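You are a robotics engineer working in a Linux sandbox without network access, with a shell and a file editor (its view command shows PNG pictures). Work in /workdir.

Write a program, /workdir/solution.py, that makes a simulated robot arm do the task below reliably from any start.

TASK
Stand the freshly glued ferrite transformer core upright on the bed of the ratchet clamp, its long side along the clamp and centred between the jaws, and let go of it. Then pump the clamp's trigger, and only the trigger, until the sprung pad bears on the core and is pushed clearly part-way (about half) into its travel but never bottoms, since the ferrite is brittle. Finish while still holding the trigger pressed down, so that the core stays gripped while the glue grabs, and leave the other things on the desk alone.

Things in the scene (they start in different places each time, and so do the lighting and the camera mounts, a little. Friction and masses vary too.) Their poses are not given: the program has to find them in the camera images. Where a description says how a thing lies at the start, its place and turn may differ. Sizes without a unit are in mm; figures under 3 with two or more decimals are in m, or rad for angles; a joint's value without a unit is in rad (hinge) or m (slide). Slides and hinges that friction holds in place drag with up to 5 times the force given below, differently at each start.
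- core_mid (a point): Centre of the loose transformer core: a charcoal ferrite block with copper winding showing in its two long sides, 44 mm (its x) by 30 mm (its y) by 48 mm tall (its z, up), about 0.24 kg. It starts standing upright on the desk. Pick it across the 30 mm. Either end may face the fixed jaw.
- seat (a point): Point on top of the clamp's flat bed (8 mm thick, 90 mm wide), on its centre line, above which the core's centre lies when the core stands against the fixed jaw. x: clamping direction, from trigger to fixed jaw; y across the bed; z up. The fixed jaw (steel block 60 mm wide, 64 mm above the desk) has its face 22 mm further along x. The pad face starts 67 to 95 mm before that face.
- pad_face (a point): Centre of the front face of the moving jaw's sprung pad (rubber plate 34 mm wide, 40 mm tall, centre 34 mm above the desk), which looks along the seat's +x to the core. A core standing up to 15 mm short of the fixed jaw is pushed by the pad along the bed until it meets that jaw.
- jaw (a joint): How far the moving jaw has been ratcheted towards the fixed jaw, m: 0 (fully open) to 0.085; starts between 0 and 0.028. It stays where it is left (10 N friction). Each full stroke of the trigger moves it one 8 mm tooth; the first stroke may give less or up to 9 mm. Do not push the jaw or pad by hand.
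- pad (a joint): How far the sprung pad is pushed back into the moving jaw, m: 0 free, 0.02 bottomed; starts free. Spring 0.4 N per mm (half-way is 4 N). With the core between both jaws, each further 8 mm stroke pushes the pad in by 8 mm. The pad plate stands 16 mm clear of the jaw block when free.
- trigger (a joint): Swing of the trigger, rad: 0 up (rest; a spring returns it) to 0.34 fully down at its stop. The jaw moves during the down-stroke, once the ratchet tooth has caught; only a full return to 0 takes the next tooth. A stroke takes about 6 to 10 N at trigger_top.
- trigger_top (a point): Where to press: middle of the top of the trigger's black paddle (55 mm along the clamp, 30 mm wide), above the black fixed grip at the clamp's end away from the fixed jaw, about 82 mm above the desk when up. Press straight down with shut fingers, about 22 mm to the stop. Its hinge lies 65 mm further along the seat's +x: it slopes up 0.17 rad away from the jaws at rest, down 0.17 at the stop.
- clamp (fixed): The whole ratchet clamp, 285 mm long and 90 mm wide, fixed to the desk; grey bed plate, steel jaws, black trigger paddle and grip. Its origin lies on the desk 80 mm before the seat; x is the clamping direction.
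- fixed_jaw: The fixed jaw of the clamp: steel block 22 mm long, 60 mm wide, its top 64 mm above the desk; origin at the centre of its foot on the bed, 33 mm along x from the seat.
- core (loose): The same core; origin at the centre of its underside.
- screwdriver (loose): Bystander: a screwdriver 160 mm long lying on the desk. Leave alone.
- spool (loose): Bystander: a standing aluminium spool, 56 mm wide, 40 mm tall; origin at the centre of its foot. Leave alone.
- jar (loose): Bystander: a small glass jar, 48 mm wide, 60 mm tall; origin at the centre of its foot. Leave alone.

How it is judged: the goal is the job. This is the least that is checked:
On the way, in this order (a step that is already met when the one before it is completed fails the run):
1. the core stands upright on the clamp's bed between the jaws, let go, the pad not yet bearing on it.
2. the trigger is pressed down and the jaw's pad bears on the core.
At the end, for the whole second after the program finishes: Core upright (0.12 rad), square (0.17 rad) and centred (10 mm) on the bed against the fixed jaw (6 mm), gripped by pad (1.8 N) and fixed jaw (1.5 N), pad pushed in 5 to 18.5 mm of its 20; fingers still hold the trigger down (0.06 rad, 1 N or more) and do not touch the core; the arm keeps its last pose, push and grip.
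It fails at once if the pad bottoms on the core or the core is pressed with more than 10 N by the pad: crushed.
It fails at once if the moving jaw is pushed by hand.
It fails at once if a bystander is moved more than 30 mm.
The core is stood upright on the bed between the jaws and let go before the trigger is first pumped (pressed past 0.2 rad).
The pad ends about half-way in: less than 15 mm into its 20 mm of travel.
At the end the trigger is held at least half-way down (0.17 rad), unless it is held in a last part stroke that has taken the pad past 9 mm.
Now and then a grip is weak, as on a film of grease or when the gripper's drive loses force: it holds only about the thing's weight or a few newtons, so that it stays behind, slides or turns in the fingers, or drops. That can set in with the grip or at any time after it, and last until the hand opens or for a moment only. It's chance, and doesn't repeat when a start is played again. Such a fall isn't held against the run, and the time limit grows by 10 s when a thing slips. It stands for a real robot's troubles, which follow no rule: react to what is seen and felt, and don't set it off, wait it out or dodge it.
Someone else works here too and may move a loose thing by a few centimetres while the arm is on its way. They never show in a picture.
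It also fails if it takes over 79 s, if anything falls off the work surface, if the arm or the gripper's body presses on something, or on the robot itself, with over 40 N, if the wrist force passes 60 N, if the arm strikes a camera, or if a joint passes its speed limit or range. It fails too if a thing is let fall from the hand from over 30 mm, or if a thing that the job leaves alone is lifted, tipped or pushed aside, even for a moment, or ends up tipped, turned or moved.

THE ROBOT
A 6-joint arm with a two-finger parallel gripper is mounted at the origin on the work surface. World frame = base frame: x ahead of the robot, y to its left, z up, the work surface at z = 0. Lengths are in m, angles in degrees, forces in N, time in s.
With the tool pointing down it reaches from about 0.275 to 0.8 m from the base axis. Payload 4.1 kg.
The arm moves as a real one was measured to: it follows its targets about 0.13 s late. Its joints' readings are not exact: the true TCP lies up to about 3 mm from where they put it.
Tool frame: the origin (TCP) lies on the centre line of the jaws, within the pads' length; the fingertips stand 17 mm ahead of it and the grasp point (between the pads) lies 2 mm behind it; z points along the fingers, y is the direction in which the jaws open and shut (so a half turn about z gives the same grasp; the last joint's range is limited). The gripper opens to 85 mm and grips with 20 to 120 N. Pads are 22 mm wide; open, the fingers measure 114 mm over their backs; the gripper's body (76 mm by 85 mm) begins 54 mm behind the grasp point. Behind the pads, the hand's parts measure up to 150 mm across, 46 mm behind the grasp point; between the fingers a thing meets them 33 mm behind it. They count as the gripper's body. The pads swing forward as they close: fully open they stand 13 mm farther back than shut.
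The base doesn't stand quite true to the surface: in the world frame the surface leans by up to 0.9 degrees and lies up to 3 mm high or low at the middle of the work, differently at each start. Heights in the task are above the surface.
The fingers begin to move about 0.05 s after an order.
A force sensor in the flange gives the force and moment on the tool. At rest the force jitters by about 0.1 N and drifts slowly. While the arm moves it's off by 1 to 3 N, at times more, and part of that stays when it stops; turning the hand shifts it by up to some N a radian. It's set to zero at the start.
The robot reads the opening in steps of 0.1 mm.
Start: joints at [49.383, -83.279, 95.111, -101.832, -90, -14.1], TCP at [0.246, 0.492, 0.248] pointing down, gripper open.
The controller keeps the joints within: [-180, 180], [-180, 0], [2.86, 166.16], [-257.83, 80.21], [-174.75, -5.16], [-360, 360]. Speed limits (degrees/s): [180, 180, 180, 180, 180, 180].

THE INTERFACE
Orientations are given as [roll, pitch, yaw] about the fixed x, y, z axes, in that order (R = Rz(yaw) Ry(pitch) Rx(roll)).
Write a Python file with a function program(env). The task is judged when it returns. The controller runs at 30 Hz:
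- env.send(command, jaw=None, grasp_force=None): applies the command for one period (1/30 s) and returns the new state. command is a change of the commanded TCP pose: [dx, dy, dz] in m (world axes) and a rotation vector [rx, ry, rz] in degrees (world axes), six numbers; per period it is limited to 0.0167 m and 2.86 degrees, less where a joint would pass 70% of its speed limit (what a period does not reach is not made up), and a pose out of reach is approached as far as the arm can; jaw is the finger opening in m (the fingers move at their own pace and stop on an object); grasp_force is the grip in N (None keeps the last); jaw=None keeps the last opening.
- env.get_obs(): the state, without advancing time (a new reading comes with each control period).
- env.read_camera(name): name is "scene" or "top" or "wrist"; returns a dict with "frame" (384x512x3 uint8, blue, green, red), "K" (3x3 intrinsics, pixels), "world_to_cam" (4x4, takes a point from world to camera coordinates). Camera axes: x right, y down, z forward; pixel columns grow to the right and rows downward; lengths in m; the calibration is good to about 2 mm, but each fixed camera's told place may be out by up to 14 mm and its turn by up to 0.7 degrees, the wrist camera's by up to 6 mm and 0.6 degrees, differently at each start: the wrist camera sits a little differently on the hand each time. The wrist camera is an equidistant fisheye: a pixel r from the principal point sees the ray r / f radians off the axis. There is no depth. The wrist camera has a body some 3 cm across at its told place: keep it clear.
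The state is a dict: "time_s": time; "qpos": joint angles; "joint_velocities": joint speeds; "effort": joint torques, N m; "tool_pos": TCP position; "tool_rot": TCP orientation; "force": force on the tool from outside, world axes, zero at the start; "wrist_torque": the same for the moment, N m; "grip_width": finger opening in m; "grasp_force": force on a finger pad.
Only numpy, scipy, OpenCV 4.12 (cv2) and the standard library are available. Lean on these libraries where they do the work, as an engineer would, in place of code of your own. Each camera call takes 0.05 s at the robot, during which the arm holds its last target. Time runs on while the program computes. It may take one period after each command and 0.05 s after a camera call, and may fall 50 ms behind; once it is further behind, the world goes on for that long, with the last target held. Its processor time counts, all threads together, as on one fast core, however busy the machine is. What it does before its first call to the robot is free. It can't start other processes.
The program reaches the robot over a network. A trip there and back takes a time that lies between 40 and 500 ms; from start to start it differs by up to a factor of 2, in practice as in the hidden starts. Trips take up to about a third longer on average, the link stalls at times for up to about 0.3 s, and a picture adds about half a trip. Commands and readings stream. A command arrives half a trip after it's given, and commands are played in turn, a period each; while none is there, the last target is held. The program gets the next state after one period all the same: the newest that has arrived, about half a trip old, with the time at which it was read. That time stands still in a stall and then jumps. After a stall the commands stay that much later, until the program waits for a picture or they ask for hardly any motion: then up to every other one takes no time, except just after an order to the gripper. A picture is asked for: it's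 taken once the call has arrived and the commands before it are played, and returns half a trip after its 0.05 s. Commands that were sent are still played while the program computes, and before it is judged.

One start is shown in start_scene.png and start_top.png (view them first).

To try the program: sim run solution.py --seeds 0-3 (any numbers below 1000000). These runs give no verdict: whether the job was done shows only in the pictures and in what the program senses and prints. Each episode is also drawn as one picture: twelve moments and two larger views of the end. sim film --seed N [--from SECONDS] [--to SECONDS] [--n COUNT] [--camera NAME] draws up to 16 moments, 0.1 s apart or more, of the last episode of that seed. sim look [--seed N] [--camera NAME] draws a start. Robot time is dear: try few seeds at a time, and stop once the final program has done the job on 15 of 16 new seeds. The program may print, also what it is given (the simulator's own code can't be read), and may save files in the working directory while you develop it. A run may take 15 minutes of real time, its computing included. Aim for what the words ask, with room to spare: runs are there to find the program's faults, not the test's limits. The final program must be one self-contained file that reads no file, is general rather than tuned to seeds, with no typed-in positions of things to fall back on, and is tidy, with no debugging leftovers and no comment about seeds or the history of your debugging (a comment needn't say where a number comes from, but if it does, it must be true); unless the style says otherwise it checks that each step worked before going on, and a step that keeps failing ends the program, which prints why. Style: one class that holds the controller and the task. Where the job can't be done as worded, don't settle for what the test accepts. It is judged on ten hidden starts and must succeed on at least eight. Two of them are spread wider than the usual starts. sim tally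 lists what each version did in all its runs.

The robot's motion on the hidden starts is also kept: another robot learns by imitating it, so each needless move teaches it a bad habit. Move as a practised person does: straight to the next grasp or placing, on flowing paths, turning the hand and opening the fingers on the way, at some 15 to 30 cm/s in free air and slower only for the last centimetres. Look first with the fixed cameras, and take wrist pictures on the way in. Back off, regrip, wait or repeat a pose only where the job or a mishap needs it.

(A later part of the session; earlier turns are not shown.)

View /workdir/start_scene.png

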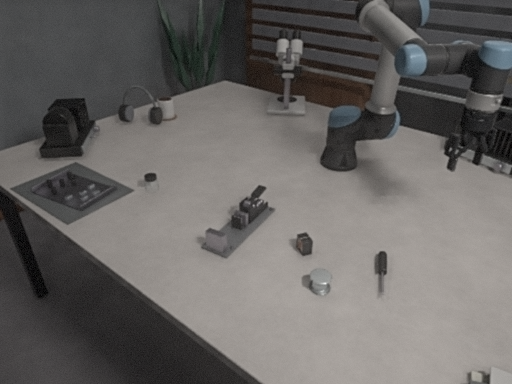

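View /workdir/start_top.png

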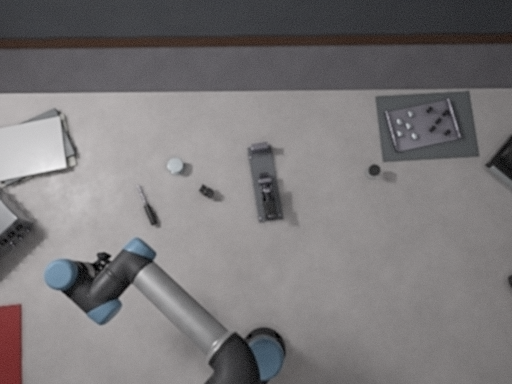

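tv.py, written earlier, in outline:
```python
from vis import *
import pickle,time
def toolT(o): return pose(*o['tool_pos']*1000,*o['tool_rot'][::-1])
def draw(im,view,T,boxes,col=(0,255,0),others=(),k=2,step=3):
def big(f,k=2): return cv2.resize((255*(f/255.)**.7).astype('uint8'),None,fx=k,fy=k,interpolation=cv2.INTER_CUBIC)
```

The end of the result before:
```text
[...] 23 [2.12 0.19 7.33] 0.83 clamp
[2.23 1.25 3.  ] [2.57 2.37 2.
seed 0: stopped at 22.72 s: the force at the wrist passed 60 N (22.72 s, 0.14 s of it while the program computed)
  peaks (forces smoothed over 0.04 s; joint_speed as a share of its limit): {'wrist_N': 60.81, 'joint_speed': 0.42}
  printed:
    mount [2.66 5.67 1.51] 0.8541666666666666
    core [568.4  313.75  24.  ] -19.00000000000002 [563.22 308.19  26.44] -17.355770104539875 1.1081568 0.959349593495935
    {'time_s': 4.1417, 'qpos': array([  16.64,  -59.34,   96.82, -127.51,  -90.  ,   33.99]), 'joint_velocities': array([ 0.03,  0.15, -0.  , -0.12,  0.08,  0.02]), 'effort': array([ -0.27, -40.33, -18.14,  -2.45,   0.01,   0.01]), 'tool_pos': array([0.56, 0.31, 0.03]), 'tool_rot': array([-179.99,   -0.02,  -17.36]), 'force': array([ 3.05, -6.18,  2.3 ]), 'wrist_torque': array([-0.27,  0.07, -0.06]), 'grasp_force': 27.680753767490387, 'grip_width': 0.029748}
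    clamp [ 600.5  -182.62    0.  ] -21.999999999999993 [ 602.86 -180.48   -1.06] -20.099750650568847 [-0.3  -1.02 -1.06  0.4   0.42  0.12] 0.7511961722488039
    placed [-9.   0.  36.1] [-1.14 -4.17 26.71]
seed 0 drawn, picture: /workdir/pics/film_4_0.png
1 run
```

```bash
cd /workdir; cat > an.py <<'E'
from tv import *
log,shots,C=pickle.load(open('data/x1.pkl','rb'))
Ci=np.linalg.inv(C)
last=None
for t,o in log:
    if o['time_s']>7 and o['time_s']!=last:
        a=apply(Ci,t[:3]);b=apply(Ci,o['tool_pos']*1000)
        if (abs(a[0]+200)<1 or b[2]<42) : print('%.2f cmd %.2f act %.2f  x %.1f y %.1f'%(o['time_s'],a[2],b[2],b[0],b[1]),Ci[:3,:3]@o['force'],round(o['grip_width']*1000,1))
    last=o['time_s']
mont([big(s['frame']) for s in shots[1:7]],2,'a.png');print([s['tag'] for s in shots])
E
python3 an.py | awk 'NR%2==0'
```

View /workdir/a.png

```text
8.66 cmd 40.50 act 41.75  x -9.2 y 0.0 [ 6.18 -4.52 -2.84] 29.7
8.72 cmd 40.10 act 41.39  x -9.2 y 0.0 [ 6.4  -4.16 -2.06] 29.7
8.79 cmd 39.70 act 40.93  x -9.2 y 0.0 [ 6.61 -3.85 -2.52] 29.7
8.87 cmd 39.30 act 40.48  x -9.2 y 0.0 [ 5.97 -3.86 -2.72] 29.7
8.93 cmd 38.90 act 40.09  x -9.2 y 0.0 [ 5.52 -4.24 -2.49] 29.7
8.99 cmd 38.50 act 39.74  x -9.2 y 0.0 [ 6.07 -4.47 -1.85] 29.7
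9.06 cmd 38.10 act 39.34  x -9.2 y 0.0 [ 5.48 -4.72 -2.52] 29.7
9.12 cmd 37.70 act 38.98  x -9.2 y 0.0 [ 5.89 -5.   -2.56] 29.7
9.19 cmd 37.30 act 38.56  x -9.2 y 0.0 [ 5.22 -4.86  1.97] 29.7
9.26 cmd 36.90 act 38.51  x -9.0 y 0.0 [ 4.04 -4.45  6.29] 29.7
9.32 cmd 36.50 act 38.45  x -8.8 y -0.0 [ 3.43 -3.8  10.34] 29.7
9.40 cmd 36.10 act 38.38  x -8.6 y -0.0 [ 2.73 -3.89 14.71] 29.7
9.45 cmd 36.10 act 38.33  x -8.4 y -0.0 [ 1.8  -3.8  17.68] 29.7
9.56 cmd 36.10 act 38.24  x -8.1 y -0.1 [ 0.89 -3.48 24.33] 29.7
9.63 cmd 36.10 act 38.21  x -8.0 y -0.1 [ 0.36 -3.67 26.12] 29.7
9.70 cmd 36.10 act 38.21  x -7.9 y -0.1 [ 0.16 -4.25 26.72] 29.7
9.77 cmd 36.10 act 38.21  x -7.9 y -0.1 [-0.27 -4.21 26.83] 29.7
9.83 cmd 36.10 act 38.21  x -7.9 y -0.1 [ 0.12 -4.43 26.85] 29.7
9.90 cmd 36.10 act 37.94  x -8.0 y -0.1 [ 5.16 -4.25 -0.13] 32.3
9.95 cmd 36.10 act 36.70  x -8.8 y -0.0 [ 5.97 -4.29 -0.02] 39.4
10.03 cmd 36.10 act 36.21  x -9.0 y 0.0 [ 5.86 -4.62 -0.66] 45.9
10.09 cmd 36.10 act 36.13  x -9.0 y 0.0 [ 5.88 -4.63  0.4 ] 46.0
10.17 cmd 36.65 act 36.11  x -9.0 y 0.0 [ 5.69 -4.5   0.39] 46.0
10.23 cmd 39.94 act 36.11  x -9.0 y 0.0 [ 6.13 -4.54  0.24] 46.0
10.29 cmd 47.79 act 36.11  x -9.0 y 0.0 [ 6.25 -4.74  0.16] 46.0
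10.37 cmd 59.53 act 36.54  x -9.1 y 0.0 [ 5.89 -4.82 -0.18] 46.0
10.43 cmd 72.77 act 38.27  x -9.2 y 0.0 [ 6.63 -3.7  -0.9 ] 46.0
12.09 cmd 112.02 act 113.87  x -162.8 y -0.1 [ 4.17 -0.03 -1.11] 0.0
12.15 cmd 112.00 act 113.32  x -175.1 y -0.1 [ 5.1  -0.1  -0.77] 0.0
12.48 cmd 112.00 act 112.09  x -199.7 y 0.0 [3.31 0.24 0.  ] 0.0
12.54 cmd 112.00 act 112.05  x -199.9 y 0.0 [ 3.44  0.1  -0.33] 0.0
12.60 cmd 112.00 act 112.02  x -200.0 y 0.0 [ 3.93  0.39 -0.13] 0.0
12.68 cmd 112.00 act 112.01  x -200.0 y 0.0 [ 3.41  0.17 -0.39] 0.0
12.74 cmd 111.96 act 112.01  x -200.0 y 0.0 [ 3.59  0.18 -0.12] 0.0
12.81 cmd 111.48 act 111.99  x -200.0 y 0.0 [ 3.63  1.03 -0.24] 0.0
12.88 cmd 110.33 act 112.01  x -200.0 y 0.0 [ 3.21  0.51 -0.2 ] 0.0
12.93 cmd 109.00 act 111.97  x -200.0 y 0.0 [ 3.16  0.33 -0.26] 0.0
13.02 cmd 107.67 act 111.58  x -200.0 y -0.0 [ 4.11  0.01 -0.16] 0.0
13.07 cmd 106.33 act 110.86  x -200.0 y -0.0 [3.75 0.52 0.01] 0.0
13.14 cmd 105.00 act 109.73  x -200.0 y -0.0 [ 3.33 -0.53  0.26] 0.0
13.21 cmd 103.67 act 108.46  x -200.0 y 0.0 [ 3.05 -0.5   0.19] 0.0
13.28 cmd 102.33 act 107.16  x -200.0 y 0.0 [ 2.39 -0.81 -0.9 ] 0.0
13.35 cmd 101.00 act 105.65  x -200.0 y 0.0 [ 2.42 -0.44  0.69] 0.0
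13.40 cmd 99.67 act 104.66  x -200.0 y 0.0 [ 1.73 -0.28  0.19] 0.0
13.48 cmd 98.33 act 103.00  x -200.0 y 0.0 [1.18 0.13 0.08] 0.0
13.53 cmd 97.00 act 102.22  x -200.0 y 0.0 [1.78 0.29 0.51] 0.0
13.62 cmd 95.67 act 100.49  x -200.0 y -0.0 [ 1.09 -0.17  1.48] 0.0
13.67 cmd 94.33 act 99.51  x -200.0 y -0.0 [ 1.48 -0.06  1.87] 0.0
13.75 cmd 93.00 act 97.85  x -200.0 y -0.0 [1.32 0.17 2.08] 0.0
13.81 cmd 91.67 act 96.68  x -200.0 y 0.0 [ 0.53 -0.36  2.54] 0.0
13.88 cmd 90.33 act 95.19  x -200.0 y -0.0 [0.33 0.2  2.15] 0.0
13.93 cmd 89.00 act 94.18  x -200.1 y 0.0 [ 0.01 -0.4   2.41] 0.0
14.01 cmd 87.67 act 92.68  x -200.1 y 0.0 [0.32 0.17 2.6 ] 0.0
14.07 cmd 86.33 act 91.34  x -200.1 y 0.0 [0.57 0.4  2.51] 0.0
14.14 cmd 85.03 act 90.00  x -200.1 y 0.0 [0.35 0.59 1.73] 0.0
14.20 cmd 84.03 act 88.83  x -200.1 y 0.0 [0.25 0.07 2.58] 0.0
14.28 cmd 83.50 act 87.17  x -200.1 y -0.0 [-1.61 -0.25  4.71] -0.0
14.34 cmd 83.10 act 86.08  x -200.1 y -0.0 [-3.95 -0.37  8.7 ] -0.0
14.41 cmd 82.70 act 85.00  x -200.1 y -0.0 [-3.69 -0.29  9.33] -0.0
14.47 cmd 82.30 act 84.20  x -200.1 y -0.0 [-3.89 -0.3   9.3 ] -0.0
14.54 cmd 81.90 act 83.64  x -200.1 y -0.0 [-4.38 -0.49  9.18] -0.0
14.61 cmd 81.50 act 83.19  x -200.1 y -0.0 [-4.17 -0.52  9.24] -0.0
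14.68 cmd 81.10 act 82.72  x -200.1 y -0.0 [-4.6   0.25  8.65] -0.0
14.73 cmd 80.70 act 82.41  x -200.1 y -0.0 [-4.32 -0.    9.03] -0.0
14.81 cmd 80.30 act 81.97  x -200.1 y -0.0 [-3.97  0.49  9.49] -0.0
14.88 cmd 79.90 act 81.52  x -200.1 y -0.0 [-4.06 -0.35  8.9 ] -0.0
14.94 cmd 79.50 act 81.18  x -200.1 y -0.0 [-3.98 -0.33  9.13] -0.0
15.00 cmd 79.10 act 80.84  x -200.1 y -0.0 [-4.31  0.    9.04] -0.0
15.07 cmd 78.70 act 80.39  x -200.1 y -0.0 [-4.12 -0.04  9.89] -0.0
15.12 cmd 78.30 act 80.07  x -200.0 y 0.0 [-0.58 -0.35  4.68] -0.0
15.21 cmd 77.90 act 79.64  x -200.0 y -0.0 [-2.78 -0.55  9.44] -0.0
15.28 cmd 77.50 act 79.33  x -199.9 y -0.0 [-4.1  -0.24 14.06] -0.0
15.35 cmd 77.10 act 79.08  x -199.8 y -0.1 [-7.35 -0.29 20.9 ] -0.0
15.41 cmd 76.70 act 78.92  x -199.7 y -0.1 [-10.12  -0.12  26.51] -0.0
15.69 cmd 77.26 act 78.32  x -199.5 y -0.2 [-21.79   1.23  48.41] -0.0
15.78 cmd 79.81 act 78.31  x -199.5 y -0.2 [-22.06   1.49  48.63] -0.0
15.83 cmd 83.70 act 78.34  x -199.5 y -0.2 [-21.67   1.66  48.39] -0.0
15.91 cmd 87.70 act 78.72  x -199.6 y -0.1 [-15.44   1.76  32.81] -0.0
15.97 cmd 91.70 act 79.87  x -200.0 y -0.0 [-2.01  1.13  4.43] -0.0
16.03 cmd 95.70 act 82.01  x -200.1 y 0.0 [ 1.39 -0.14  1.97] -0.0
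16.11 cmd 99.70 act 85.92  x -200.1 y 0.0 [ 1.21 -0.52  0.74] -0.0
16.18 cmd 103.66 act 90.30  x -199.9 y -0.0 [ 3.97 -0.75  1.05] -0.0
16.25 cmd 106.79 act 94.06  x -199.8 y -0.0 [ 4.12 -0.79  0.35] -0.0
16.29 cmd 107.93 act 96.47  x -199.8 y -0.0 [ 4.3  -0.94  0.32] -0.0
16.60 cmd 108.00 act 107.73  x -199.9 y -0.0 [ 2.68  0.01 -0.44] 0.0
16.67 cmd 108.00 act 107.93  x -200.0 y 0.0 [ 2.35  0.31 -0.84] 0.0
16.73 cmd 108.00 act 107.99  x -200.0 y -0.0 [ 2.35  0.45 -1.27] 0.0
16.81 cmd 108.00 act 108.00  x -200.0 y 0.0 [ 1.85  0.43 -1.25] 0.0
16.88 cmd 108.00 act 108.00  x -200.0 y 0.0 [ 2.34  0.48 -1.18] 0.0
16.93 cmd 107.81 act 108.00  x -200.0 y 0.0 [ 2.52  0.24 -1.1 ] 0.0
17.00 cmd 106.96 act 108.01  x -200.0 y 0.0 [ 2.41  0.12 -0.93] 0.0
17.07 cmd 105.67 act 107.99  x -200.0 y 0.0 [ 2.49  0.01 -1.23] 0.0
17.14 cmd 104.33 act 107.82  x -200.0 y -0.0 [ 2.38  0.63 -0.61] 0.0
17.19 cmd 103.00 act 107.40  x -200.0 y -0.0 [ 2.55  0.09 -0.78] 0.0
17.27 cmd 101.67 act 106.33  x -200.0 y -0.0 [ 2.67 -0.44 -0.73] 0.0
17.34 cmd 100.33 act 104.95  x -200.0 y 0.0 [ 2.83 -0.64 -0.71] 0.0
17.39 cmd 99.00 act 103.97  x -200.0 y 0.0 [ 3.36 -0.81 -0.15] 0.0
17.48 cmd 97.67 act 102.37  x -200.0 y 0.0 [ 2.48 -0.45 -0.8 ] 0.0
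17.53 cmd 96.33 act 101.28  x -200.0 y 0.0 [ 2.48 -0.58 -1.69] 0.0
17.61 cmd 95.00 act 99.84  x -200.0 y -0.0 [-0.15  0.55  1.61] 0.0
17.68 cmd 93.67 act 98.54  x -200.1 y -0.0 [-2.35 -0.12  4.8 ] 0.0
17.73 cmd 92.33 act 97.40  x -200.1 y -0.0 [-4.19  0.6   7.26] 0.0
17.79 cmd 91.00 act 96.25  x -200.2 y -0.0 [-4.02  0.29  8.  ] 0.0
17.87 cmd 89.67 act 94.75  x -200.2 y -0.0 [-3.85  0.46  7.48] 0.0
17.93 cmd 88.33 act 93.57  x -200.2 y 0.0 [-3.91  0.67  7.78] 0.0
18.00 cmd 87.00 act 92.06  x -200.2 y 0.0 [-4.48  0.73  8.26] 0.0
18.07 cmd 85.67 act 90.71  x -200.3 y 0.0 [-4.68  1.29  8.39] 0.0
18.14 cmd 84.47 act 89.17  x -200.3 y 0.0 [-5.37  0.01  8.35] 0.0
18.20 cmd 83.73 act 88.05  x -200.3 y 0.0 [-5.81 -0.83  8.  ] 0.0
18.27 cmd 83.30 act 86.56  x -200.3 y -0.0 [-5.76 -0.37  8.92] -0.0
18.34 cmd 82.90 act 85.34  x -200.3 y -0.0 [-5.46 -1.1   9.04] -0.0
18.41 cmd 82.50 act 84.38  x -200.3 y -0.0 [-5.63 -0.59  9.47] -0.0
18.45 cmd 82.10 act 83.95  x -200.3 y -0.0 [-5.98 -0.68  9.56] -0.0
18.54 cmd 81.70 act 83.25  x -200.3 y 0.0 [-5.66 -0.06 10.03] -0.0
18.60 cmd 81.30 act 82.87  x -200.3 y 0.0 [-6.18 -0.17  9.73] -0.0
18.67 cmd 80.90 act 82.47  x -200.3 y 0.0 [-6.23 -0.08  8.88] -0.0
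18.73 cmd 80.50 act 82.11  x -200.3 y 0.0 [-6.37  0.05  9.  ] -0.0
18.79 cmd 80.10 act 81.72  x -200.3 y 0.0 [-5.7   0.17  9.12] -0.0
18.87 cmd 79.70 act 81.27  x -200.3 y 0.0 [-5.49  0.11  9.1 ] -0.0
18.93 cmd 79.30 act 80.93  x -200.3 y 0.0 [-4.9  -0.15  9.21] -0.0
19.00 cmd 78.90 act 80.49  x -200.3 y 0.0 [-5.04 -0.94  9.1 ] -0.0
19.07 cmd 78.50 act 80.10  x -200.2 y 0.0 [-4.92 -0.37  9.04] -0.0
19.13 cmd 78.10 act 79.71  x -200.2 y 0.0 [-4.51  0.16  9.29] -0.0
19.20 cmd 77.70 act 79.33  x -200.2 y 0.0 [-5.83  0.21 12.08] -0.0
19.27 cmd 77.30 act 79.09  x -200.1 y -0.0 [-9.46  0.69 18.54] -0.0
19.34 cmd 76.90 act 78.87  x -200.0 y -0.1 [-13.07   0.71  25.14] -0.0
19.63 cmd 77.46 act 78.30  x -199.8 y -0.1 [-24.01   2.57  47.73] -0.0
19.70 cmd 80.01 act 78.29  x -199.8 y -0.2 [-24.22   2.29  47.46] -0.0
19.77 cmd 83.90 act 78.32  x -199.8 y -0.1 [-23.97   2.03  46.75] -0.0
19.82 cmd 87.90 act 78.48  x -199.9 y -0.1 [-21.23   1.36  40.62] -0.0
19.90 cmd 91.90 act 79.66  x -200.2 y 0.0 [-5.03  0.24  5.37] -0.0
19.96 cmd 95.90 act 81.72  x -200.2 y 0.0 [-0.73 -0.08  2.52] -0.0
20.04 cmd 99.90 act 86.10  x -200.1 y 0.0 [ 0.58 -0.01  0.69] -0.0
20.11 cmd 103.85 act 90.06  x -199.9 y -0.0 [ 4.64 -0.99  0.83] -0.0
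20.17 cmd 106.89 act 93.56  x -199.9 y -0.0 [ 4.29 -0.81  0.51] -0.0
20.23 cmd 107.94 act 97.58  x -199.8 y -0.0 [ 3.3  -1.08 -0.37] -0.0
20.30 cmd 108.00 act 101.51  x -199.8 y -0.0 [2.4  0.19 0.55] -0.0
20.38 cmd 108.00 act 105.06  x -199.9 y -0.0 [ 3.08 -0.8  -0.44] 0.0
20.43 cmd 108.00 act 106.75  x -199.9 y -0.0 [ 3.33 -0.1  -0.47] 0.0
20.49 cmd 108.00 act 107.54  x -199.9 y -0.0 [ 2.83 -0.18 -1.11] 0.0
20.56 cmd 108.00 act 107.87  x -200.0 y -0.0 [ 3.44  0.01 -0.86] 0.0
20.63 cmd 107.44 act 107.98  x -200.0 y -0.0 [ 3.49 -0.06 -1.15] 0.0
20.71 cmd 104.89 act 108.00  x -200.0 y 0.0 [ 3.26  0.5  -1.24] 0.0
20.77 cmd 101.00 act 107.98  x -200.0 y 0.0 [ 3.15  0.04 -0.97] 0.0
20.84 cmd 97.00 act 107.57  x -199.9 y -0.0 [ 3.33 -0.39 -0.2 ] 0.0
20.91 cmd 93.00 act 105.92  x -199.9 y -0.0 [ 2.39 -0.43 -1.14] 0.0
20.97 cmd 89.00 act 103.31  x -200.0 y -0.0 [ 3.18 -0.58 -0.13] 0.0
21.02 cmd 85.51 act 100.25  x -199.9 y -0.0 [1.05 0.01 1.78] 0.0
21.09 cmd 83.80 act 96.45  x -200.1 y -0.0 [-2.7   0.2   8.07] 0.0
21.17 cmd 83.30 act 92.03  x -200.2 y -0.0 [-4.22  0.5   8.8 ] 0.0
21.23 cmd 82.90 act 88.30  x -200.3 y 0.0 [-3.53 -0.01  8.77] 0.0
21.30 cmd 82.50 act 85.73  x -200.2 y -0.0 [-6.53  0.82  8.46] -0.0
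21.38 cmd 82.10 act 84.15  x -200.3 y -0.0 [-5.32 -0.15 10.01] -0.0
21.43 cmd 81.70 act 83.48  x -200.3 y -0.0 [-5.27  0.4   8.99] -0.0
21.50 cmd 81.30 act 82.96  x -200.2 y -0.0 [-5.55  0.44  8.61] -0.0
21.57 cmd 80.90 act 82.52  x -200.2 y -0.0 [-5.11  0.84  8.35] -0.0
21.63 cmd 80.50 act 82.11  x -200.2 y -0.0 [-5.03  0.07  8.19] -0.0
21.70 cmd 80.10 act 81.71  x -200.2 y -0.0 [-5.4  -0.1   8.51] -0.0
21.77 cmd 79.70 act 81.25  x -200.2 y -0.0 [-4.94  0.76  8.8 ] -0.0
21.83 cmd 79.30 act 80.91  x -200.2 y -0.0 [-4.86  0.96  9.42] -0.0
21.90 cmd 78.90 act 80.52  x -200.2 y -0.0 [-4.97  0.34  9.55] -0.0
21.96 cmd 78.50 act 80.18  x -200.2 y -0.0 [-4.82  0.94  9.31] -0.0
22.03 cmd 78.10 act 79.75  x -200.2 y -0.0 [-5.02  0.52  9.96] -0.0
22.08 cmd 77.70 act 79.45  x -200.2 y -0.0 [-3.95  0.28  9.73] -0.0
22.15 cmd 77.30 act 79.17  x -200.1 y -0.0 [-8.35  0.46 16.58] -0.0
['start', 'core', 'standoff', 'above', 'trigger', 'down', 'up', 'down']
```

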